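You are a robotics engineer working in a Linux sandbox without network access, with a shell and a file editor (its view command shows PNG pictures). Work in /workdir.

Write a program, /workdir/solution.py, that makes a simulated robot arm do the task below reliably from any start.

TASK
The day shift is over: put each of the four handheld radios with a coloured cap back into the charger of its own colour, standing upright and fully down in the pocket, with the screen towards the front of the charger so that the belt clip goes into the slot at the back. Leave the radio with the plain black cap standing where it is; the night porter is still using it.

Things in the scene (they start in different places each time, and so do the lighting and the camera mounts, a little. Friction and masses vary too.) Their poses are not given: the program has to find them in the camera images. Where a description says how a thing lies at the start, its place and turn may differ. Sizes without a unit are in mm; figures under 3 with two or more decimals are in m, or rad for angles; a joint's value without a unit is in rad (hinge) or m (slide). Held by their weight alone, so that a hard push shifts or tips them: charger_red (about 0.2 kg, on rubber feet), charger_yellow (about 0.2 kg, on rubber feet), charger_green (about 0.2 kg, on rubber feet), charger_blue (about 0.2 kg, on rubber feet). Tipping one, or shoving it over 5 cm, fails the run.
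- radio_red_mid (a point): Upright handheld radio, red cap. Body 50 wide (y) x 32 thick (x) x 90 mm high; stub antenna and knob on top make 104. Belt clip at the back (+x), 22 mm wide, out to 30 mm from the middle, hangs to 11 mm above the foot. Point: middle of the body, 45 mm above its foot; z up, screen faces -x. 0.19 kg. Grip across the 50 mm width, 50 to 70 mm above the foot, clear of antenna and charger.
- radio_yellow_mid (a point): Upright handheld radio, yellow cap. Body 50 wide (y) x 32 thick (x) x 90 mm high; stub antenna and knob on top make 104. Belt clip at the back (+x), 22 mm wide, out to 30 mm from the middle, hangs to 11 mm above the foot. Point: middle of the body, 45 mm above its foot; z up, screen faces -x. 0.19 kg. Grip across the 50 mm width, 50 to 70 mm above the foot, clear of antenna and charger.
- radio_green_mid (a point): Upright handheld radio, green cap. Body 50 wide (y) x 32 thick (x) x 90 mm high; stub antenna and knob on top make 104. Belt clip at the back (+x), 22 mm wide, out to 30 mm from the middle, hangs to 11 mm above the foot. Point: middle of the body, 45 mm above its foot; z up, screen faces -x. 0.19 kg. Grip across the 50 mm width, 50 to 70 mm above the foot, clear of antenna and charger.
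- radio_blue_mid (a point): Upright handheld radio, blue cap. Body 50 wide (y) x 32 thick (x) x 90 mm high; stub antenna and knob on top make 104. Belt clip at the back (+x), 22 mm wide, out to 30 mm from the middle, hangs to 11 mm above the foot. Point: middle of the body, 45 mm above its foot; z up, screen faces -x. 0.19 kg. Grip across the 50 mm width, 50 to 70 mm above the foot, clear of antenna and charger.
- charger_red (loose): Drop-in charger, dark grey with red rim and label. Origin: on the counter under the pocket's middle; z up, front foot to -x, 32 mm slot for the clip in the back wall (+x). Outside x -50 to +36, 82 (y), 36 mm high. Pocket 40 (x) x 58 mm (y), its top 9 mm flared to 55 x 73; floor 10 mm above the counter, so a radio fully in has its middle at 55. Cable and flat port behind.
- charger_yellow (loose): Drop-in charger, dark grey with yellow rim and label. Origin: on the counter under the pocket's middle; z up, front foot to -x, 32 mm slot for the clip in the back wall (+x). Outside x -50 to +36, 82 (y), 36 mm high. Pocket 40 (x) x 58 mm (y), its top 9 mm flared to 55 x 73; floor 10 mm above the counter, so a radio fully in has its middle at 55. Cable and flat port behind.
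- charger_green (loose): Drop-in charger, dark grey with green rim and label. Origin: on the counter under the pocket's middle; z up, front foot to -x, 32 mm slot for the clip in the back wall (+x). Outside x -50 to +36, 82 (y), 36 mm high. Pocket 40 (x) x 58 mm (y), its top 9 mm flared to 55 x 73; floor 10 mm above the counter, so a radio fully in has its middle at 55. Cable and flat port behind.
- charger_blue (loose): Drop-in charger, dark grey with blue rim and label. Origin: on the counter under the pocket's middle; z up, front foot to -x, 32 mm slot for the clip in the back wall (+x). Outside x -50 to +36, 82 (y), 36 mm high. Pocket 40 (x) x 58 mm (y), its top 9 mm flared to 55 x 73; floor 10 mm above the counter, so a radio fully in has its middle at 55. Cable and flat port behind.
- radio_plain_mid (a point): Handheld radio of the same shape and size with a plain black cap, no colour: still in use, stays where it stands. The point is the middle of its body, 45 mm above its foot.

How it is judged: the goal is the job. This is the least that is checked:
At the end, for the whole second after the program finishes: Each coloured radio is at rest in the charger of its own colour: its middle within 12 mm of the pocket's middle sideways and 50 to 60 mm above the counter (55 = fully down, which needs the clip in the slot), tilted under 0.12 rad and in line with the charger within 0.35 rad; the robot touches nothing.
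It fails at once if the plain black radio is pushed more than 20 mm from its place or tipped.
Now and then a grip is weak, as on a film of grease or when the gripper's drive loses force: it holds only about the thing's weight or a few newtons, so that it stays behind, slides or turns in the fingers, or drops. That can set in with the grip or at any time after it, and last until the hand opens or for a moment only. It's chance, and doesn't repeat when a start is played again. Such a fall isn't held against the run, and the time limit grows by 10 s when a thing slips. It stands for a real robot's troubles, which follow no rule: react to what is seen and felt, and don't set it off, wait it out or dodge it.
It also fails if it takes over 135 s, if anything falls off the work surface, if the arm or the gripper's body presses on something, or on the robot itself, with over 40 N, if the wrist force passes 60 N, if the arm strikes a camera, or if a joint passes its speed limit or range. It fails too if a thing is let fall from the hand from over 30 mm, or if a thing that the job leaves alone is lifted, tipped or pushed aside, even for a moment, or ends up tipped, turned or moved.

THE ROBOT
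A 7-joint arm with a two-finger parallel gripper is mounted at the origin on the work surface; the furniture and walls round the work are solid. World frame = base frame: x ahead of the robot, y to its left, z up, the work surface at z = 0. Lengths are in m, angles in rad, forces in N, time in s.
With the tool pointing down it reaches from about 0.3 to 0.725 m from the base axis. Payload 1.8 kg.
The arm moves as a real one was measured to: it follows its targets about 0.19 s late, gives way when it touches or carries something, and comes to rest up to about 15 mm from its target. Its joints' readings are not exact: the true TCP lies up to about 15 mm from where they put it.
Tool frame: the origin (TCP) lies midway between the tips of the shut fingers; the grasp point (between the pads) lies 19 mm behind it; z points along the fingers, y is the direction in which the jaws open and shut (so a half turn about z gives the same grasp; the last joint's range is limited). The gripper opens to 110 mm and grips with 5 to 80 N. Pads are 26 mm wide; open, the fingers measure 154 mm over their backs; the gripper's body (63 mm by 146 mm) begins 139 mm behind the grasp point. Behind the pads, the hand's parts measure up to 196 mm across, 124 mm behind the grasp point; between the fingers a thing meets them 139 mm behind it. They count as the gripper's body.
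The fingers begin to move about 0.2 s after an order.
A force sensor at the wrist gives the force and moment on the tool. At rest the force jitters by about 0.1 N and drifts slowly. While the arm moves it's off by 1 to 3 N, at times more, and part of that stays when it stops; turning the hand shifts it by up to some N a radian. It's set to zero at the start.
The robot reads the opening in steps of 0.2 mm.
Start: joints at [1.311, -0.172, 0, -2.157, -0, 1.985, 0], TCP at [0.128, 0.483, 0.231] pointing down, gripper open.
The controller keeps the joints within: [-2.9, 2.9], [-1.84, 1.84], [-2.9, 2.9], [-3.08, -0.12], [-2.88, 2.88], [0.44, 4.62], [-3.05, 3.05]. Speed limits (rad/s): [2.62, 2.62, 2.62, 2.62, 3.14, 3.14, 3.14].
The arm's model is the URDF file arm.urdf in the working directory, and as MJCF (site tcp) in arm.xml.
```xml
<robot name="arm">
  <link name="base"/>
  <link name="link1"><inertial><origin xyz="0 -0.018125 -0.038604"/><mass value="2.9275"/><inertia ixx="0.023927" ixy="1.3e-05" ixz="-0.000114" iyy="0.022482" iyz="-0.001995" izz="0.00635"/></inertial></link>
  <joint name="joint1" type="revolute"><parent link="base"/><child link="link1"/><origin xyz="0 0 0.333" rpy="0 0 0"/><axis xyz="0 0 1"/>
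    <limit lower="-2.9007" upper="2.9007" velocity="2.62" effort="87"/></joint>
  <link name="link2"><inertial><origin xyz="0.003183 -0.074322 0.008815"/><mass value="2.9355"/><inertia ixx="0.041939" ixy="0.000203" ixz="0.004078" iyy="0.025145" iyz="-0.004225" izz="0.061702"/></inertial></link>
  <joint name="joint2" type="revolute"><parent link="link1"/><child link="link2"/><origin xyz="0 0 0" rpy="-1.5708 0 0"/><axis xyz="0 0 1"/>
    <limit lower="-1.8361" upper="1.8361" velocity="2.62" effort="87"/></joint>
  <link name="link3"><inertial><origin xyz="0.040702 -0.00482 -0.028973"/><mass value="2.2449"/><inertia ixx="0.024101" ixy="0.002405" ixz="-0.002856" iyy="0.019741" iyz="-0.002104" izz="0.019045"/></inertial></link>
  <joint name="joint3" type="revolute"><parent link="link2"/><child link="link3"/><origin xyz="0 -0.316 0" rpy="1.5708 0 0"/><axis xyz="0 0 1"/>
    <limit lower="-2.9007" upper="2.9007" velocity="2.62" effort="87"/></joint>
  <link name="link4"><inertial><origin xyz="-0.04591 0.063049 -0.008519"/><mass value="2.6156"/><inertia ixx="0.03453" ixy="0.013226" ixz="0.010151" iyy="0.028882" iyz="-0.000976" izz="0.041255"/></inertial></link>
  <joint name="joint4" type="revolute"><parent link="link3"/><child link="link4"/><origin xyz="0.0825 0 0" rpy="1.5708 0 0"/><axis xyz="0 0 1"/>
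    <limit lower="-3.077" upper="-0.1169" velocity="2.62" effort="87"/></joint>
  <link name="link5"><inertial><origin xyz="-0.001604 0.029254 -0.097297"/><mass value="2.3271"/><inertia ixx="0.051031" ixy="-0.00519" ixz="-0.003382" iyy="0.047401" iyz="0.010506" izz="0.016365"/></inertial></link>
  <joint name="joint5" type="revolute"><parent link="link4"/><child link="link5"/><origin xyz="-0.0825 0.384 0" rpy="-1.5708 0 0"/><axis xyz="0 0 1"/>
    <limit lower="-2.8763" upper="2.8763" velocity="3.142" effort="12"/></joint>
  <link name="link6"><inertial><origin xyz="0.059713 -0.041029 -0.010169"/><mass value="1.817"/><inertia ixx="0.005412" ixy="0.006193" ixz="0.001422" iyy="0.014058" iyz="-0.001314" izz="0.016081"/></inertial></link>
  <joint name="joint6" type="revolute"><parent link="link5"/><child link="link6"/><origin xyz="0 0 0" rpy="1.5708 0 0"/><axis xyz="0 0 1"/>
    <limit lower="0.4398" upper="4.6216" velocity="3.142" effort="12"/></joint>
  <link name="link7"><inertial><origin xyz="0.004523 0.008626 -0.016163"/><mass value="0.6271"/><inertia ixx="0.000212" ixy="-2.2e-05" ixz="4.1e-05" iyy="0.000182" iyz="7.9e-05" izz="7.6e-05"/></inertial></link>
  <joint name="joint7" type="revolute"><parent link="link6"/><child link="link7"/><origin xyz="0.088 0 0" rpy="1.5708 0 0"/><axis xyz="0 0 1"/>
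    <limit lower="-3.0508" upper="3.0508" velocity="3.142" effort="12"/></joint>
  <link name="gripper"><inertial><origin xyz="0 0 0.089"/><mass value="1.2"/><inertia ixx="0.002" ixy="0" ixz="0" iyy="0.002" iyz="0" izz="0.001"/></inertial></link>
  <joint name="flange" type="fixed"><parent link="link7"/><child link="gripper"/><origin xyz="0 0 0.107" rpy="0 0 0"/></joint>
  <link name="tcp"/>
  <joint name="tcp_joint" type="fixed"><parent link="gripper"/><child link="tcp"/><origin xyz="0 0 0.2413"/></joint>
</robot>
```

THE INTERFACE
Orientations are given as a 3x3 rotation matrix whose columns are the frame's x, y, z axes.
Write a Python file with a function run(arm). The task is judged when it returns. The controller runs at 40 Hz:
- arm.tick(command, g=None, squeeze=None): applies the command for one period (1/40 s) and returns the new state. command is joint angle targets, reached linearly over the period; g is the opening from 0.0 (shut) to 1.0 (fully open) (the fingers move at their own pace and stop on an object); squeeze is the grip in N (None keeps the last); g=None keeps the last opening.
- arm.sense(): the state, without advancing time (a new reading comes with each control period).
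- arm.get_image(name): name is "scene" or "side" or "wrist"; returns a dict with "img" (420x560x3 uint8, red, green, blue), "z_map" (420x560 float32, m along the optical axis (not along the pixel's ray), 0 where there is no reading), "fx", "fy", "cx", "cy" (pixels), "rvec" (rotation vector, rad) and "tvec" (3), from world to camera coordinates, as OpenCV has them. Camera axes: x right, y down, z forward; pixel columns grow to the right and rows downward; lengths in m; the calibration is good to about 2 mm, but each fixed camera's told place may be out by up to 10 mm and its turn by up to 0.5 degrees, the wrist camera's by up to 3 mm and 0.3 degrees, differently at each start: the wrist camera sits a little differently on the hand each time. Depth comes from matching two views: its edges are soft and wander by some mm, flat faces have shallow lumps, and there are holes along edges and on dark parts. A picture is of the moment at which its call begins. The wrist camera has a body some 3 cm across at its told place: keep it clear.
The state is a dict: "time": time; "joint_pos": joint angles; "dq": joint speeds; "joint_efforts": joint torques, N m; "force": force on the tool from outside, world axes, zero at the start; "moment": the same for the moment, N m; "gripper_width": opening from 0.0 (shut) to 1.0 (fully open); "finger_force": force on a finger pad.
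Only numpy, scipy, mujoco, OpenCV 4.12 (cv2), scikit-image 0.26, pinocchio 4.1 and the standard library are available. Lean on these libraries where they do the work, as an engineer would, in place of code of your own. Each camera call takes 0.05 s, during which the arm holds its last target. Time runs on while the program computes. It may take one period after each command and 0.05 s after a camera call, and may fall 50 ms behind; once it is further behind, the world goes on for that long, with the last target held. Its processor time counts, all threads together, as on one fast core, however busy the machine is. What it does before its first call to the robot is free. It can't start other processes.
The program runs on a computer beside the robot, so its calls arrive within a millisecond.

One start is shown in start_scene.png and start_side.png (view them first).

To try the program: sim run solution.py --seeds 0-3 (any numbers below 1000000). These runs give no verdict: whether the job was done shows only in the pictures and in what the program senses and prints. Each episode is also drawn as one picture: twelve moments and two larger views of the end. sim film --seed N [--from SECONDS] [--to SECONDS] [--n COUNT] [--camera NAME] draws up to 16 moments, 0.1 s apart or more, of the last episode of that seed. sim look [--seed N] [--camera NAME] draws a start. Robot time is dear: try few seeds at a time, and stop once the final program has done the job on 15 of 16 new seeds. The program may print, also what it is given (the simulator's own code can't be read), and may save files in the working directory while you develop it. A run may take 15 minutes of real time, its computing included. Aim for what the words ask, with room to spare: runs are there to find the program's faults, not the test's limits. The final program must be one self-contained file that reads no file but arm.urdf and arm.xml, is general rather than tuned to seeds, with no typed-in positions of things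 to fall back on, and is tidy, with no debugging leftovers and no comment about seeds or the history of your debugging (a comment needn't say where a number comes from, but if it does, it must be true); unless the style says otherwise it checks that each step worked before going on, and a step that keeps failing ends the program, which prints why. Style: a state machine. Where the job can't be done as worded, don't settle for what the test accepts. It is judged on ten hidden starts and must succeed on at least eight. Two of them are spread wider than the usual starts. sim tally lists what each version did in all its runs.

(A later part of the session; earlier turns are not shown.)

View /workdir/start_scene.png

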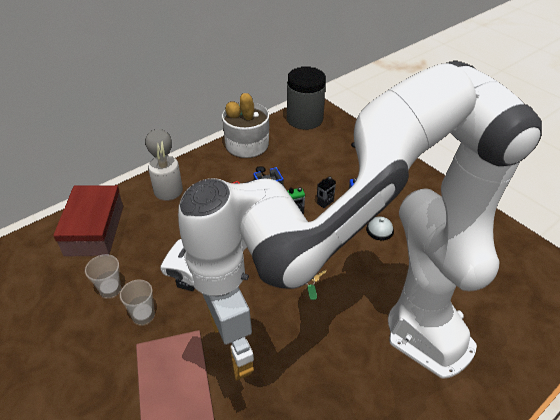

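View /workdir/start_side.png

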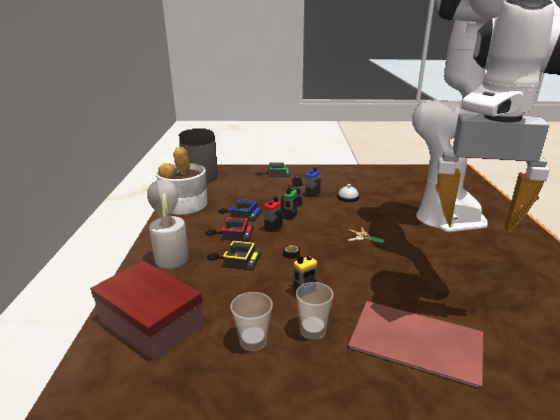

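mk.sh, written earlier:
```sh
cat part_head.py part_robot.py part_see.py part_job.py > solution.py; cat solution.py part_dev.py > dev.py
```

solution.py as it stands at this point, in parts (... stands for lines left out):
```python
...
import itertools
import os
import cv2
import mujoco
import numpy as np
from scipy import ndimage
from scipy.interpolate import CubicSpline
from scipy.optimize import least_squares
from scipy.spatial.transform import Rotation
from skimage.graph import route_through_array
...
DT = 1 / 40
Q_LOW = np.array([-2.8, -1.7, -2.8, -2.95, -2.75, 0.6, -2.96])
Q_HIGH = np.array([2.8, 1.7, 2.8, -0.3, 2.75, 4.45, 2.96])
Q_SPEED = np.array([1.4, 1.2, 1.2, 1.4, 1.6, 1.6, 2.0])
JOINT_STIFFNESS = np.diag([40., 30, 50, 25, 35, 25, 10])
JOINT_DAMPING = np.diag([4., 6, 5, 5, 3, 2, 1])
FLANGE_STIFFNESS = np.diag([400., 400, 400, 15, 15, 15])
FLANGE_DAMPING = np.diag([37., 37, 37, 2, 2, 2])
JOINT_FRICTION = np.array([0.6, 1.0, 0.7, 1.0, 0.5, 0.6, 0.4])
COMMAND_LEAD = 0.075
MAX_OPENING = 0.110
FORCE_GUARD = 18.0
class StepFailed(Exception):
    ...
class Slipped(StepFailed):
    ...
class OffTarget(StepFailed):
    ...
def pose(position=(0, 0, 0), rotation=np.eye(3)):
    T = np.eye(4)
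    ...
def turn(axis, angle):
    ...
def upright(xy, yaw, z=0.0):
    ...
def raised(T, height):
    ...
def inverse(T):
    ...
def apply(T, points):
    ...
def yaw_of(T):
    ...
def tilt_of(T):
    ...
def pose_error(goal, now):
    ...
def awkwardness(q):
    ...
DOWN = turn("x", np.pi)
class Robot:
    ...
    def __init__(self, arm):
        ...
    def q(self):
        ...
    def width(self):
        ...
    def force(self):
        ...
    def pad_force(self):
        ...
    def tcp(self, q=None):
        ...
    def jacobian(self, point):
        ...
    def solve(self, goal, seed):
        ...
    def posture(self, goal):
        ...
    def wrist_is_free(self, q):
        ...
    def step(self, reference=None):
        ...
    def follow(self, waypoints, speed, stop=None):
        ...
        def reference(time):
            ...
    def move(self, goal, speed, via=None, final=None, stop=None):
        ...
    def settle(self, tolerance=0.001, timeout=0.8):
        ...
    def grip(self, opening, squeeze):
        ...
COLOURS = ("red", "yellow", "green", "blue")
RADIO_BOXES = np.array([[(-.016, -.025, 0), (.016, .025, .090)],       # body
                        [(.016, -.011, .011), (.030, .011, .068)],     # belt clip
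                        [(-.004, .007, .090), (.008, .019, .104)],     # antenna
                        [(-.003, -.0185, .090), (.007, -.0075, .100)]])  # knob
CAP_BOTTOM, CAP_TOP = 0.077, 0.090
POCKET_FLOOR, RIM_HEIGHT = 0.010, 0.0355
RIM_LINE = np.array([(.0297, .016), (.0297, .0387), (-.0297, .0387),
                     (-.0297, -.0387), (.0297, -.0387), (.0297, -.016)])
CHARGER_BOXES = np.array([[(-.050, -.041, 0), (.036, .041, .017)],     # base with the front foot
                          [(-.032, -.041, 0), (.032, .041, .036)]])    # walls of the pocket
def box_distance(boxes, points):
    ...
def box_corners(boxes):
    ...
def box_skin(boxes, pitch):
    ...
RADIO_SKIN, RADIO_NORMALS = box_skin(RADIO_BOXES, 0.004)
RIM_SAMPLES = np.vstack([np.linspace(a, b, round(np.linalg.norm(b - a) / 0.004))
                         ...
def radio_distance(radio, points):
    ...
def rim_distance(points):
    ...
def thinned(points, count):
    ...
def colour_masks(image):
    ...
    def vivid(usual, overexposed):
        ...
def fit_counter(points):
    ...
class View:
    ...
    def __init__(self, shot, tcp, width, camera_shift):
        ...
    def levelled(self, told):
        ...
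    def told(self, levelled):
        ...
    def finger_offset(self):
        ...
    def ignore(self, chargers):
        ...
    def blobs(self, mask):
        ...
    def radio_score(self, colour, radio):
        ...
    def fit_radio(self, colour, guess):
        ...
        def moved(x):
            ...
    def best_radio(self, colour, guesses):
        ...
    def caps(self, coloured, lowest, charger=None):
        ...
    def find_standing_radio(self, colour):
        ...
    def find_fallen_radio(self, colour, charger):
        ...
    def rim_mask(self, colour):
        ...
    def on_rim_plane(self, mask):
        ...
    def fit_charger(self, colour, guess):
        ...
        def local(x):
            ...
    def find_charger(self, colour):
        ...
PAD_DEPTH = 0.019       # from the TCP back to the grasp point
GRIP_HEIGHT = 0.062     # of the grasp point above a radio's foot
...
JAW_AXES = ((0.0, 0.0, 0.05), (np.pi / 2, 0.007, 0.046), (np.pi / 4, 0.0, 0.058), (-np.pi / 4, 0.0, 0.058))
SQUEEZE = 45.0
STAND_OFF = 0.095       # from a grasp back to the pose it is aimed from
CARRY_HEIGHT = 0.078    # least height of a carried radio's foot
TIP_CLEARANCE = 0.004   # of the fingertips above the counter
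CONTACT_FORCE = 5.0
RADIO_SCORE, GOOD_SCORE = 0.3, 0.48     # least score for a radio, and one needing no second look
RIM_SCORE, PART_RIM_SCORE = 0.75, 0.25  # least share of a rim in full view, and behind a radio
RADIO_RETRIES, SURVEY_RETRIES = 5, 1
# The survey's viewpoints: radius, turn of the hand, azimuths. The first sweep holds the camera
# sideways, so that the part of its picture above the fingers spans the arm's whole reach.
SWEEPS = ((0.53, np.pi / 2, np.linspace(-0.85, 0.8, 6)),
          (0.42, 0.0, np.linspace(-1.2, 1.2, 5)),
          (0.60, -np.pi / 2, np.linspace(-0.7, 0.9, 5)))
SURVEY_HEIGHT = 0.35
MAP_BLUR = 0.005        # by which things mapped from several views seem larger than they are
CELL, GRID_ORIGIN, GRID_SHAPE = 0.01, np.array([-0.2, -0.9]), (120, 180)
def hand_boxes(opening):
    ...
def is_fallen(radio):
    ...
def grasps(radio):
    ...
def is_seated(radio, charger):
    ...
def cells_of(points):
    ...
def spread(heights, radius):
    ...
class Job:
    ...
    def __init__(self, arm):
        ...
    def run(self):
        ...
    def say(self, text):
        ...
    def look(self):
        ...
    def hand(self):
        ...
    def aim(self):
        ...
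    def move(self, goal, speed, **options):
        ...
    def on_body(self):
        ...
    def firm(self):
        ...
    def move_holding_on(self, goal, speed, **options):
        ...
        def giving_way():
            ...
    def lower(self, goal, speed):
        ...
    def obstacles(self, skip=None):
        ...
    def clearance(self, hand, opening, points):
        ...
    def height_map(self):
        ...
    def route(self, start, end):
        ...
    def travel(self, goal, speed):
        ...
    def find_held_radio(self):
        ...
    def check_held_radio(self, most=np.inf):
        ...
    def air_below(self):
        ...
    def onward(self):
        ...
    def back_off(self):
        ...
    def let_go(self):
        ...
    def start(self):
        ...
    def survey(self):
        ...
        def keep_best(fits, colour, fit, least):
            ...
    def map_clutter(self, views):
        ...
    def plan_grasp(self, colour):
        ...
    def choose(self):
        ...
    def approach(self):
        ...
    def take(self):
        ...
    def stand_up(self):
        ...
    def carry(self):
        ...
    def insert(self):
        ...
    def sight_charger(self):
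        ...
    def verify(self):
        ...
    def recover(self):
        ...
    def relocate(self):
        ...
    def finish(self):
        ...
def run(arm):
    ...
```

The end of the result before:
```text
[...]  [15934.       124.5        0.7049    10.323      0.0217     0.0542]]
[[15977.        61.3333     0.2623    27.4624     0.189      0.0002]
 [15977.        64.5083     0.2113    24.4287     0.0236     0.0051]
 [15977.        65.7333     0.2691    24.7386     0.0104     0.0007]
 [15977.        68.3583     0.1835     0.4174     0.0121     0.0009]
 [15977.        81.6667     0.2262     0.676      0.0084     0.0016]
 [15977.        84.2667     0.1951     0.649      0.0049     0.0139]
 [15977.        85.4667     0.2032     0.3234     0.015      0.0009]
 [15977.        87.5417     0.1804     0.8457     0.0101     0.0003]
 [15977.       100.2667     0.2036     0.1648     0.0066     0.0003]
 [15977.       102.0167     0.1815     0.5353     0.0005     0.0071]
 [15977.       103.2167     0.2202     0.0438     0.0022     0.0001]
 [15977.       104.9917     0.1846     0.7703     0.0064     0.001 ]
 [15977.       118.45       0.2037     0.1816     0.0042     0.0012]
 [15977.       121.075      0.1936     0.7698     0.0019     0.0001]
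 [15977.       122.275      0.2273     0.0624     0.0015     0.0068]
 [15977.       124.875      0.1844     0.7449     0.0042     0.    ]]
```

```bash
cd /workdir; sed -i 's/PART_RIM_SCORE = 0.75, 0.25/PART_RIM_SCORE = 0.75, 0.37/' part_job.py; sh mk.sh; mv d/*.txt d/fx* old; sim run devdrop.py --seeds 17 2>&1 | grep -v '^      [ F]'; cat d/*.txt | cut -c1-150; sed -n '/^# Plan/,$p' solution.py; awk 'length>110' solution.py
```

```text
seed 17: ran (72.42 s, 3.17 s of it while the program computed)
  peaks (forces smoothed over 0.04 s; joint_speed as a share of its limit): {'wrist_N': 3.55, 'joint_speed': 0.66}
  printed:
      15.3 s  carry (yellow): the grip gave way
      33.2 s  the green radio is in its charger
      47.5 s  the blue radio is in its charger
      61.7 s  the red radio is in its charger
      61.7 s  choose (all radios): there is no room to grip: yellow
      70.0 s  giving up after repeated failures; the last was in choose (all radios): there is no room to grip: yellow
    saved 16106
seed 17 drawn, picture: /workdir/pics/film_27_17.png
1 run
  0.12 >survey None
  7.66 >choose None
  7.66 >approach yellow
 10.39   radio [ 0.3989 -0.1982 -0.0002] yaw=2.25 tilt=0.014 gap=0.0130 flip=1.0 sc=0.60 q=[-0.43 -0.28 -0.01 -2.5  -0.03  2.25 -2.67]
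 10.39 >take yellow
 13.42   held d=1.4 p=[-1.2029 -0.6249 42.6612] tilt=0.004 w=47.9 sc=0.62
 13.42 >carry yellow
 15.32 >recover yellow
 15.84   held d=-1000.0 p=[-1.2029 -0.6249 42.6612] tilt=0.004 w=0.5 sc=-1.00
 17.77   lower err=[ 0.5736  0.4338  0.5114  1.5218 -2.3311  0.1253] Fmax=[0.8 0.6 0.7] Fend=[-0.3  0.2  0.1]
 19.57 >relocate yellow
 19.59 >choose yellow
 19.59 >approach green
 22.52   radio [ 0.48   -0.126  -0.0003] yaw=-0.02 tilt=0.004 gap=0.0130 flip=1.0 sc=0.62 q=[-0.24 -0.12 -0.01 -2.34 -0.03  2.25 -0.2 ]
 22.52 >take green
 25.67   held d=1.7 p=[ 1.0462 -1.2287 42.694 ] tilt=0.013 w=47.7 sc=0.63
 25.67 >carry green
 28.24 >insert green
 28.27   held d=0.2 p=[ 1.1665 -0.6802 42.8422] tilt=0.011 w=47.7 sc=0.62
 31.54   lower err=[-0.0432 -0.1495 -1.9262  0.8777  1.0954 -2.5746] Fmax=[0.8 0.8 3.8] Fend=[-0.3  0.2  1. ]
 33.19 >verify green
 33.22   seat [ 0.83    0.4641 10.0262] tilt=0.010 yaw=-0.017 chmove=[-0.6757  0.001 ] share=0.75 sc=0.61
 33.22 >choose green
 33.22 >approach blue
 35.62   radio [ 0.4167  0.176  -0.0005] yaw=2.06 tilt=0.007 gap=0.0130 flip=1.0 sc=0.62 q=[ 0.41 -0.26  0.   -2.49 -0.01  2.26 -1.66]
 35.62 >take blue
 38.67   held d=1.5 p=[ 0.7306 -0.7694 42.5018] tilt=0.009 w=47.9 sc=0.63
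 38.67 >carry blue
 42.52 >insert blue
 42.55   held d=0.3 p=[ 0.4266 -0.9731 42.4679] tilt=0.011 w=47.9 sc=0.61
 45.85   lower err=[-0.0609 -0.0181 -1.9323 -0.3526  1.2903 -0.3182] Fmax=[0.6 0.8 3.3] Fend=[-0.1  0.1  1. ]
 47.50 >verify blue
 47.52   seat [-0.2107  1.6502 10.1104] tilt=0.013 yaw=-0.017 chmove=[-0.5014  0.3362] share=0.75 sc=0.62
 47.52 >choose blue
 47.52 >approach red
 50.23   radio [ 0.3905  0.2798 -0.0003] yaw=3.13 tilt=0.012 gap=0.0130 flip=1.0 sc=0.64 q=[ 0.64 -0.15 -0.01 -2.36 -0.03  2.23 -2.52]
 50.23 >take red
 53.38   held d=1.1 p=[-1.3811 -1.3123 42.7864] tilt=0.015 w=47.7 sc=0.61
 53.38 >carry red
 56.53 >insert red
 56.56   held d=0.7 p=[-1.781  -0.1081 42.825 ] tilt=0.020 w=47.7 sc=0.63
 60.01   lower err=[ 0.1766 -0.2531 -1.9724 -0.9332  0.5636 -1.4438] Fmax=[0.9 0.7 4.3] Fend=[-0.1  0.1  1.7]
 61.66 >verify red
 61.68   seat [-0.0676 -0.0145  9.9922] tilt=0.006 yaw=-0.012 chmove=[-0.5383 -0.2902] share=0.75 sc=0.65
 61.68 >choose red
 61.68 >recover None
 61.68 >relocate None
 61.68 >survey None
 70.04 >choose None
# Plan.
PAD_DEPTH = 0.019       # from the TCP back to the grasp point
GRIP_HEIGHT = 0.062     # of the grasp point above a radio's foot
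# Ways to span a fallen radio: turn of the jaws about its long axis, x of their middle, width.
# They are side to side, screen to clip, and the two diagonals that bear on a clip's edge.
JAW_AXES = ((0.0, 0.0, 0.05), (np.pi / 2, 0.007, 0.046), (np.pi / 4, 0.0, 0.058), (-np.pi / 4, 0.0, 0.058))
SQUEEZE = 45.0
STAND_OFF = 0.095       # from a grasp back to the pose it is aimed from
CARRY_HEIGHT = 0.078    # least height of a carried radio's foot
TIP_CLEARANCE = 0.004   # of the fingertips above the counter
CONTACT_FORCE = 5.0
RADIO_SCORE, GOOD_SCORE = 0.3, 0.48     # least score for a radio, and one needing no second look
RIM_SCORE, PART_RIM_SCORE = 0.75, 0.37  # least share of a rim in full view, and behind a radio
RADIO_RETRIES, SURVEY_RETRIES = 5, 1
# The survey's viewpoints: radius, turn of the hand, azimuths. The first sweep holds the camera
# sideways, so that the part of its picture above the fingers spans the arm's whole reach.
SWEEPS = ((0.53, np.pi / 2, np.linspace(-0.85, 0.8, 6)),
          (0.42, 0.0, np.linspace(-1.2, 1.2, 5)),
          (0.60, -np.pi / 2, np.linspace(-0.7, 0.9, 5)))
SURVEY_HEIGHT = 0.35
MAP_BLUR = 0.005        # by which things mapped from several views seem larger than they are
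CELL, GRID_ORIGIN, GRID_SHAPE = 0.01, np.array([-0.2, -0.9]), (120, 180)


def hand_boxes(opening):
    """Fingers, gripper body, camera and wrist in the tool frame."""
    inner = opening / 2
    left = np.array([[(-.013, inner, top), (.013, inner + thickness, bottom)] for thickness, top, bottom
                     in ((.014, -.03, 0), (.022, -.055, -.03), (.028, -.07, -.055), (.038, -.14, -.07))])
    right = np.sort(left * (1, -1, 1), axis=1)
    return np.vstack([left, right, [[(-.033, -.098, -.25), (.033, .098, -.135)],
                                    [(.03, -.05, -.27), (.11, .05, -.2)],
                                    [(-.06, -.06, -.44), (.06, .06, -.24)]]])


def is_fallen(radio):
    return tilt_of(radio) > 0.6


def grasps(radio):
    """Candidates: (tool pose in the radio's frame, width gripped, room it must gain to be preferred)."""
    flips = [DOWN @ turn("z", angle) for angle in (0, np.pi)]
    if not is_fallen(radio):
        return [(pose((shift, 0, GRIP_HEIGHT + rise - PAD_DEPTH)) @ flip, 0.05,
                 0.3 * (abs(shift) + rise) + 0.0004 * (flip[0, 0] < 0))
                for rise, shift, flip in itertools.product((0, 0.007), (0, -0.007, 0.007), flips)]
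    # A fallen radio is taken at a slant from its cap end, so that the hand can stand it up.
    options = []
    for (roll, middle, width), slant, height, flip in itertools.product(
            JAW_AXES, (-1.05, -0.8, -0.55, 0.55, 0.8, 1.05), (0.055, 0.043, 0.03), flips):
        grasp = pose((middle, 0, height)) @ turn("z", roll) @ turn("y", slant) @ flip
        hand = radio @ grasp
        if tilt_of(hand @ DOWN) < 1.05 and abs(hand[2, 1]) < 0.45:
            lowest = apply(hand, box_corners(hand_boxes(width + 0.02)))[:, 2].min()
            deepest = min(PAD_DEPTH, (lowest - TIP_CLEARANCE) / -hand[2, 2])
            options += [(grasp @ pose((0, 0, depth)), width, 0.1 * (0.055 - height) + 0.4 * (PAD_DEPTH - depth))
                        for depth in np.arange(deepest, -0.002, -0.008)]
    return options


def is_seated(radio, charger):
    local = inverse(charger) @ radio
    middle = apply(local, np.array([0, 0, 0.045]))
    return (np.hypot(*middle[:2]) < 0.009 and abs(middle[2] - 0.045 - POCKET_FLOOR) < 0.004
            and tilt_of(local) < 0.09 and abs(yaw_of(local)) < 0.25)


def cells_of(points):
    index = np.rint((points[:, :2] - GRID_ORIGIN) / CELL).astype(int)
    return tuple(np.clip(index, 0, np.array(GRID_SHAPE) - 1).T)


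def spread(heights, radius):
    size = 2 * round(radius / CELL) + 1
    return cv2.dilate(heights, cv2.getStructuringElement(cv2.MORPH_ELLIPSE, (size, size)))


class Job:
    """The state machine. Each state returns the next one, or raises StepFailed to go to recover."""

    def __init__(self, arm):
        self.robot = Robot(arm)
        self.camera_shift = 0.0
        self.view = None
        self.radios, self.chargers, self.seated = {}, {}, set()
        self.clutter = None              # points on everything but the coloured radios
        self.unseen = None               # points in the outer space that the survey did not cover
        self.bare = None                 # grid of the empty counter
        self.colour = None               # the radio being worked on
        self.grasp = self.grip_width = self.gap = None
        self.held = None                 # its pose in the tool frame while it is gripped
        self.failures = dict.fromkeys(COLOURS + (None,), 0)
        self.failure = None

    def run(self):
        state = self.start
        while state:
            try:
                state = state()
            except StepFailed as failure:
                self.failure = failure
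                self.failures[self.colour] += 1
                reason = f"{state.__name__} ({self.colour or 'all radios'}): {failure}"
                if self.failures[self.colour] > (RADIO_RETRIES if self.colour else SURVEY_RETRIES):
                    self.say(f"giving up after repeated failures; the last was in {reason}")
                    return
                self.say(reason)
                state = self.recover

    def say(self, text):
        print(f"{self.robot.state['time']:6.1f} s  {text}")

    # Looking and moving.

    def look(self):
        self.robot.settle(0.02, 0.25)
        self.robot.state = self.robot.arm.sense()
        shot = self.robot.arm.get_image("wrist")
        self.view = View(shot, self.robot.tcp(), self.robot.width, self.camera_shift)
        self.view.ignore(self.chargers.values())
        return self.view

    @property
    def hand(self):
        return self.view.levelled(self.robot.tcp())

    @property
    def aim(self):
        return self.view.levelled(self.robot.tcp(self.robot.target))

    def move(self, goal, speed, **options):
        return self.robot.move(self.view.told(goal), speed, **options)

    def on_body(self):
        """Whether the fingers are as far apart as the radio's body would hold them."""
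        return abs(self.robot.width - self.grip_width) < 0.006

    def firm(self):
        return self.on_body() and self.robot.pad_force > 0.6 * SQUEEZE

    def move_holding_on(self, goal, speed, **options):
        """A move that stops at once if the fingers close in or their force sags."""
        width, force = self.robot.width, self.robot.pad_force

        def giving_way():
            return self.held is not None and (self.robot.width < width - 0.004
                                              or self.robot.pad_force < 0.6 * force)

        if not self.move(goal, speed, stop=giving_way, **options):
            raise Slipped("the grip gave way")

    def lower(self, goal, speed):
        """Go down to the goal, or until the radio meets something."""
        rest = self.robot.force[2]
        if self.move(goal, speed, stop=lambda: self.robot.force[2] > rest + CONTACT_FORCE):
            self.robot.settle(0.002, 0.2)

    def obstacles(self, skip=None):
        return np.vstack([self.clutter] + [apply(radio, RADIO_SKIN[::3])
                                           for colour, radio in self.radios.items() if colour != skip])

    def clearance(self, hand, opening, points):
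        """Room round the hand, and the radio if it holds one, up to 0.05."""
        points = points[np.abs(points[:, :2] - hand[:2, 3]).max(1) < 0.17 + 0.45 * tilt_of(hand @ DOWN)]
        room = box_distance(hand_boxes(opening), apply(inverse(hand), points)).min(initial=0.05)
        if self.held is not None:
            room = min(room, radio_distance(hand @ self.held, points).min(initial=0.05))
        return room

    def height_map(self):
        heights = np.zeros(GRID_SHAPE)
        points = self.obstacles(self.colour)
        np.maximum.at(heights, cells_of(points), points[:, 2])
        return heights

    def route(self, start, end):
        """A way over the counter that keeps a carried radio from passing over other things."""
        heights = self.height_map()
        x, y = np.indices(GRID_SHAPE) * CELL + GRID_ORIGIN[:, None, None]
        cost = 1 + 60 * spread(heights, 0.05) + 15 * spread(heights, 0.08)
        cost += 200 * (np.maximum(0.36 - np.hypot(x, y), 0) + np.maximum(np.hypot(x, y) - 0.68, 0))
        ends = np.transpose(cells_of(np.array([start, end])))
        way = np.array(route_through_array(cost, tuple(ends[0]), tuple(ends[1]))[0]) * CELL + GRID_ORIGIN
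        way = ndimage.gaussian_filter1d(np.pad(way, ((12, 12), (0, 0)), "reflect", reflect_type="odd"),
                                        3, axis=0)[12:-12]
        share = np.linspace(0, 1, 16)
        way = np.transpose([np.interp(share, np.linspace(0, 1, len(way)), column) for column in way.T])
        return way + np.linspace(start - way[0], end - way[-1], len(share))

    def travel(self, goal, speed):
        """Up, across at the lowest height that clears everything, and down to the goal."""
        start, points = self.aim, self.obstacles(self.colour if self.held is not None else None)
        final = self.robot.posture(self.view.told(goal))
        if final is None:
            raise StepFailed("a pose is out of reach")
        if self.held is None:
            way = np.linspace(start[:2, 3], goal[:2, 3], 16)
            way *= np.maximum(0.36 / np.linalg.norm(way, axis=1, keepdims=True), 1)
        else:
            way = self.route(start[:2, 3], goal[:2, 3])
        turns = [self.view.levelled(self.robot.tcp(q))[:3, :3]
                 for q in np.linspace(self.robot.target, final, len(way))]
        opening = max(self.robot.opening, self.robot.width)
        cruise = goal[2, 3]
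        for xy, R in zip(way, turns):
            while cruise < 0.35 and self.clearance(pose((*xy, cruise), R), opening, points) < 0.012:
                cruise += 0.01
        if cruise > start[2, 3] + 0.004:
            self.move_holding_on(raised(start, cruise - start[2, 3]), 0.2)
        heights = np.linspace(self.aim[2, 3], cruise, len(way)) - self.view.lift
        above = raised(goal, cruise - goal[2, 3])
        self.move_holding_on(above, speed, via=np.c_[way, heights],
                             final=self.robot.solve(self.view.told(above), final))
        if cruise > goal[2, 3] and (self.held is None or self.clearance(goal, opening, points) > 0.005):
            self.move_holding_on(goal, 0.2)

    def find_held_radio(self):
        """Measure the radio in the fingers. Returns how far its middle has moved in them, or None."""
        view = self.look()
        expected = view.hand @ self.held
        score, radio = view.fit_radio(self.colour, expected)
        if score < GOOD_SCORE:
            pads = pose((0, 0, -PAD_DEPTH))
            guesses = [raised(view.hand, -slide) @ pads @ turn("y", swing) @ inverse(pads) @ self.held
                       for slide in (0.01, 0.028, 0.046) for swing in (-0.35, 0, 0.35)]
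            score, radio = view.best_radio(self.colour, [radio] + guesses)
        if score < RADIO_SCORE:
            return None
        self.held = inverse(view.hand) @ radio
        return np.linalg.norm((radio - expected)[:3] @ (0, 0, 0.045, 1))

    def check_held_radio(self, most=np.inf):
        moved = self.find_held_radio()
        if moved is None or not self.on_body():
            raise Slipped("the radio is not where it was gripped")
        if moved > most:
            raise Slipped(f"the radio slid {moved * 1000:.0f} mm in the fingers")

    def air_below(self):
        """Height of the held radio's lowest corner."""
        return apply(self.hand @ self.held, box_corners(RADIO_BOXES))[:, 2].min()
< truncated lines 303-311 >
...TAND_OFF) if slanted else self.aim @ pose((0, 0, -STAND_OFF)), 0.2)

    def let_go(self):
        self.held = None
        points = self.obstacles(self.colour)
        room = self.clearance(self.hand, self.grip_width, points[points[:, 2] > self.hand[2, 3] - 0.005])
        self.robot.grip(self.grip_width + 2 * np.clip(0.55 * room, 0.005, 0.009), 20.0)
        self.robot.target = self.robot.q
        self.back_off()

    # States.

    def start(self):
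        self.camera_shift = -self.look().finger_offset()
        return self.survey

    def survey(self):
        """Sweep the camera over the counter until every radio and charger is found."""
        self.colour = None
        views, chargers, radios = [], {}, {}

        def keep_best(fits, colour, fit, least):
            if fit[0] > fits.get(colour, (least,))[0]:
                fits[colour] = fit

        self.move(raised(self.aim, max(0.23 - self.aim[2, 3], 0)), 0.3)
        self.robot.opening = MAX_OPENING
        for radius, yaw, azimuths in SWEEPS:
            here = np.arctan2(self.aim[1, 3], self.aim[0, 3])
            for azimuth in sorted(azimuths, reverse=here > 0):
                goal = turn("z", azimuth) @ upright((radius, 0), yaw, SURVEY_HEIGHT) @ DOWN
                self.robot.follow([self.robot.target, self.robot.posture(goal)], 0.6)
                views.append(self.look())
                for colour in COLOURS:
                    keep_best(chargers, colour, self.view.find_charger(colour), RIM_SCORE)
                    keep_best(radios, colour, self.view.find_standing_radio(colour), RADIO_SCORE)
            self.chargers.update({colour: fit[1] for colour, fit in chargers.items()})
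            for colour in set(COLOURS) - set(radios):
                for view in views[-len(azimuths):]:
                    keep_best(radios, colour, view.find_fallen_radio(colour, self.chargers.get(colour)), RADIO_SCORE)
            for colour in self.seated:
                radios.setdefault(colour, (RADIO_SCORE, self.radios[colour]))
            if len(radios) == len(self.chargers) == len(COLOURS):
                break
        else:
            raise StepFailed("not found: " + ", ".join(
                [f"{colour} radio" for colour in COLOURS if colour not in radios]
                + [f"{colour} charger" for colour in COLOURS if colour not in self.chargers]))
        self.radios = {colour: fit[1] for colour, fit in radios.items()}
        self.seated = {colour for colour in self.seated
                       if np.linalg.norm((self.radios[colour] - self.chargers[colour])[:2, 3]) < 0.02
                       and tilt_of(self.radios[colour]) < 0.15}
        self.map_clutter(views)
        return self.choose

    def map_clutter(self, views):
        points = np.vstack([view.things[::2] for view in views])
        points = points[(np.hypot(*points[:, :2].T) > 0.2) & (points[:, 2] < 0.3)]
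        _, first, count = np.unique(np.rint(points / 0.006) @ (1e6, 1e3, 1), return_index=True, return_counts=True)
        points = points[first[count > 1]]
        for radio in self.radios.values():
            points = points[radio_distance(radio, points) > 0.016]
        self.clutter = np.vstack([points] + [apply(charger, box_skin(CHARGER_BOXES, 0.01)[0])
                                             for charger in self.chargers.values()])
        surface = np.vstack([view.points[::2, ::2][view.sharp[::2, ::2]] for view in views])
        total, samples = np.zeros((2, *GRID_SHAPE))
        np.add.at(total, cells_of(surface), np.abs(surface[:, 2]))
        np.add.at(samples, cells_of(surface), 1)
        self.bare = ndimage.median_filter(total < 0.002 * samples, 3)
        unseen = np.argwhere(~ndimage.binary_dilation(samples > 0, iterations=3))[::3] * CELL + GRID_ORIGIN
        unseen = unseen[np.abs(np.linalg.norm(unseen, axis=1) - 0.8) < 0.15]
        self.unseen = np.vstack([np.c_[unseen, np.full(len(unseen), z)] for z in (0.1, 0.2)])

    def plan_grasp(self, colour):
        """The best (merit, grasp, width, gap beside each pad) for a radio, or None."""
        radio, points = self.radios[colour], self.obstacles(colour)
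        if is_fallen(radio):
            points = np.vstack([points, self.unseen])
        best = None
        for grasp, width, handicap in grasps(radio):
            poses = [radio @ grasp, radio @ grasp @ pose((0, 0, -STAND_OFF))]
            room = min(self.clearance(hand, width, points) for hand in poses)
            merit = min(room, 0.022) - handicap
            if room < -MAP_BLUR or (best and merit <= best[0]):
                continue
            if not is_fallen(radio):
                poses.append(raised(self.chargers[colour], POCKET_FLOOR) @ grasp)
            merit -= 0.003 * sum(awkwardness(self.robot.posture(hand)) for hand in poses)
            if merit > (best[0] if best else -np.inf):
                best = (merit, grasp, width, np.clip(0.55 * room, 0.005, 0.013))
        return best

    def choose(self):
        """Pick the next radio: a fallen one first, else one with room round it and near the hand."""
        self.colour = None
        waiting = [colour for colour in COLOURS if colour not in self.seated]
        if not waiting:
            return self.finish
        plans = {colour: plan for colour in waiting if (plan := self.plan_grasp(colour))}
        if not plans:
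            raise StepFailed(f"there is no room to grip: {', '.join(waiting)}")
        here = self.aim[:2, 3]
        self.colour = max(plans, key=lambda colour: plans[colour][0] + 0.035 * is_fallen(self.radios[colour])
                          - 0.01 * np.linalg.norm(self.radios[colour][:2, 3] - here))
        _, self.grasp, self.grip_width, self.gap = plans[self.colour]
        return self.approach

    def approach(self):
        """Bring the open hand over the radio and correct its aim from there."""
        back = self.grasp @ pose((0, 0, -STAND_OFF))
        self.robot.opening = max(self.grip_width + 2 * self.gap, 0.075)
        self.travel(self.radios[self.colour] @ back, 0.45)
        for _ in range(3):
            view, known = self.look(), self.radios[self.colour]
            score, radio = view.best_radio(self.colour, [known, known @ turn("z", np.pi)])
            if score < RADIO_SCORE:
                raise StepFailed("the radio is not where it was last seen")
            self.radios[self.colour] = radio
            if is_seated(radio, self.chargers[self.colour]):
                return self.verify
            error = pose_error(radio @ back, view.hand)
            if np.linalg.norm(error[3:]) > 0.5:
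                return self.choose
            self.robot.opening = self.grip_width + 2 * self.gap
            self.move(radio @ back, 0.1)
            if np.linalg.norm(error[:3]) < 0.012 and np.linalg.norm(error[3:]) < 0.1:
                return self.take
        raise StepFailed("the hand does not come to rest over the radio")

    def take(self):
        """Grip the radio, and lift it a little to see that it comes along."""
        self.robot.settle(0.0015, 0.4)
        rest = self.robot.force
        if not self.move(self.radios[self.colour] @ self.grasp, 0.12,
                         stop=lambda: np.linalg.norm(self.robot.force - rest) > 7):
            raise StepFailed("the fingers met something on the way down")
        self.robot.settle(0.0015, 0.3)
        self.robot.grip(0.0, SQUEEZE)
        self.held = inverse(self.hand) @ self.radios[self.colour]
        if not self.firm():
            raise Slipped(f"poor grip: {self.robot.width * 1000:.0f} mm, {self.robot.pad_force:.0f} N")
        self.move_holding_on(raised(self.aim, 0.018), 0.08)
        self.check_held_radio(most=0.009)
        return self.onward()

    def stand_up(self):
        """Stand the held radio on an empty spot, to be gripped afresh from above."""
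        room = ndimage.distance_transform_edt(self.bare & (self.height_map() == 0)) * CELL
        spots = np.argwhere(room > 0.04) * CELL + GRID_ORIGIN
        spots = spots[np.abs(np.linalg.norm(spots, axis=1) - 0.52) < 0.12]
        merit = np.minimum(room[cells_of(spots)], 0.09) - 0.08 * np.linalg.norm(spots - self.aim[:2, 3], axis=1)
        points, options = np.vstack([self.obstacles(self.colour), self.unseen]), []
        for _ in range(min(5, len(spots))):
            spot = spots[merit.argmax()]
            for yaw in np.arange(8) * np.pi / 4:
                hand = upright(spot, yaw) @ inverse(self.held)
                q = self.robot.posture(hand)
                if q is not None and (clear := self.clearance(hand, MAX_OPENING, points)) > 0.012:
                    effort = 2 * awkwardness(q) + np.abs(q - self.robot.target).max()
                    options.append((merit.max() + min(clear, 0.03) - 0.008 * effort, upright(spot, yaw)))
            merit[np.linalg.norm(spots - spot, axis=1) < 0.06] = -1
        if not options:
            raise StepFailed("there is no empty spot to stand the radio on")
        place = max(options, key=lambda option: option[0])[1]
        self.move_holding_on(raised(self.aim, max(0.06 - self.air_below(), 0)), 0.15)
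        self.travel(raised(place, 0.05) @ inverse(self.held), 0.25)
        self.find_held_radio()
        self.move_holding_on(raised(place, 0.03) @ inverse(self.held), 0.1)
        self.lower(raised(place, -0.003) @ inverse(self.held), 0.05)
        self.radios[self.colour] = place
        self.let_go()
        return self.choose if isinstance(self.failure, Slipped) else self.survey

    def carry(self):
        self.travel(raised(self.chargers[self.colour], CARRY_HEIGHT) @ inverse(self.held), 0.2)
        return self.insert

    def insert(self):
        """Line the radio up with the pocket, both seen in one picture, and lower it in."""
        self.check_held_radio()
        share, charger = self.view.fit_charger(self.colour, self.chargers[self.colour])
        surprise = pose_error(charger, self.chargers[self.colour])
        if share < PART_RIM_SCORE or np.linalg.norm(surprise[:2]) > 0.015 or abs(surprise[5]) > 0.1:
            raise OffTarget("the charger is not where it was last seen")
        self.chargers[self.colour] = charger
        self.move_holding_on(raised(charger, RIM_HEIGHT + 0.012) @ inverse(self.held), 0.1)
        self.robot.settle()
        self.lower(raised(charger, POCKET_FLOOR - 0.002) @ inverse(self.held), 0.05)
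        if self.air_below() > POCKET_FLOOR + 0.004:
            self.check_held_radio()  # it may have slid down in the fingers, and be home after all
        if self.air_below() > POCKET_FLOOR + 0.004:
            self.move_holding_on(raised(self.aim, CARRY_HEIGHT - self.air_below()), 0.1)
            raise OffTarget("the radio stopped short of the pocket's floor")
        self.let_go()
        return self.verify

    def sight_charger(self):
        """Hold the radio up and back, so that the camera sees the whole charger."""
        above = raised(self.chargers[self.colour], 0.14) @ inverse(self.held)
        self.travel(above @ pose((-0.07, 0, 0)), 0.2)
        share, charger = self.look().find_charger(self.colour)
        if share < RIM_SCORE:
            raise StepFailed("the charger is not in view")
        self.chargers[self.colour] = charger
        return self.carry

    def verify(self):
        view, charger = self.look(), self.chargers[self.colour]
        share, seen = view.fit_charger(self.colour, charger)
        if share > PART_RIM_SCORE:
            charger = self.chargers[self.colour] = seen
        score, radio = view.fit_radio(self.colour, raised(charger, POCKET_FLOOR))
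        if score < RADIO_SCORE or not is_seated(radio, charger):
            raise StepFailed("the radio is not seated")
        self.radios[self.colour] = radio
        self.seated.add(self.colour)
        self.say(f"the {self.colour} radio is in its charger")
        return self.choose

    def recover(self):
        """After a failure: carry on if the radio is still well held, else set it down and back off."""
        if self.held is None:
            if self.aim[2, 3] < 0.13:
                self.back_off()
            return self.relocate
        self.robot.settle(0.003, 0.3)
        if self.robot.width > 0.01:  # there is still something in the fingers
            found = self.find_held_radio() is not None
            air = self.air_below()
            if found and air > RIM_HEIGHT + 0.004:
                slipped = isinstance(self.failure, Slipped)
                aside = np.linalg.norm((self.hand @ self.held - self.chargers[self.colour])[:2, 3])
                if isinstance(self.failure, OffTarget) and self.firm():
                    return self.sight_charger
                if slipped and self.firm():
                    return self.onward()
                if slipped and self.on_body() and aside < 0.02:
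                    return self.insert
                if self.clearance(raised(self.hand, -air), self.robot.width, self.obstacles(self.colour)) < 0.005:
                    return self.stand_up
            self.lower(raised(self.aim, -max(air + 0.002, 0)), 0.07)
        self.let_go()
        return self.relocate

    def relocate(self):
        """Look for the radio below the hand, from close by and from higher up, or else survey afresh."""
        if self.colour is None:
            return self.survey
        charger = self.chargers[self.colour]
        score, radio = self.look().find_standing_radio(self.colour)
        if score > RADIO_SCORE and is_seated(radio, charger):
            self.radios[self.colour] = radio
            return self.verify
        if not isinstance(self.failure, Slipped):
            return self.survey
        if score < GOOD_SCORE:
            score, radio = self.view.find_fallen_radio(self.colour, charger)
        if score < GOOD_SCORE:
            self.move(raised(self.aim, 0.15), 0.3)
            score, radio = max(self.look().find_standing_radio(self.colour),
                               self.view.find_fallen_radio(self.colour, charger), key=lambda fit: fit[0])
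        if score < GOOD_SCORE:
            return self.survey
        self.radios[self.colour] = radio
        return self.choose

    def finish(self):
        self.move(raised(self.aim, 0.04), 0.2)
        self.robot.settle(0.003, 0.3)
        self.say("all four radios are in their chargers")


def run(arm):
    Job(arm).run()
            options += [(grasp @ pose((0, 0, depth)), width, 0.1 * (0.055 - height) + 0.4 * (PAD_DEPTH - depth))
                    keep_best(radios, colour, view.find_fallen_radio(colour, self.chargers.get(colour)), RADIO_SCORE)
        _, first, count = np.unique(np.rint(points / 0.006) @ (1e6, 1e3, 1), return_index=True, return_counts=True)
        merit = np.minimum(room[cells_of(spots)], 0.09) - 0.08 * np.linalg.norm(spots - self.aim[:2, 3], axis=1)
                if self.clearance(raised(self.hand, -air), self.robot.width, self.obstacles(self.colour)) < 0.005:
```

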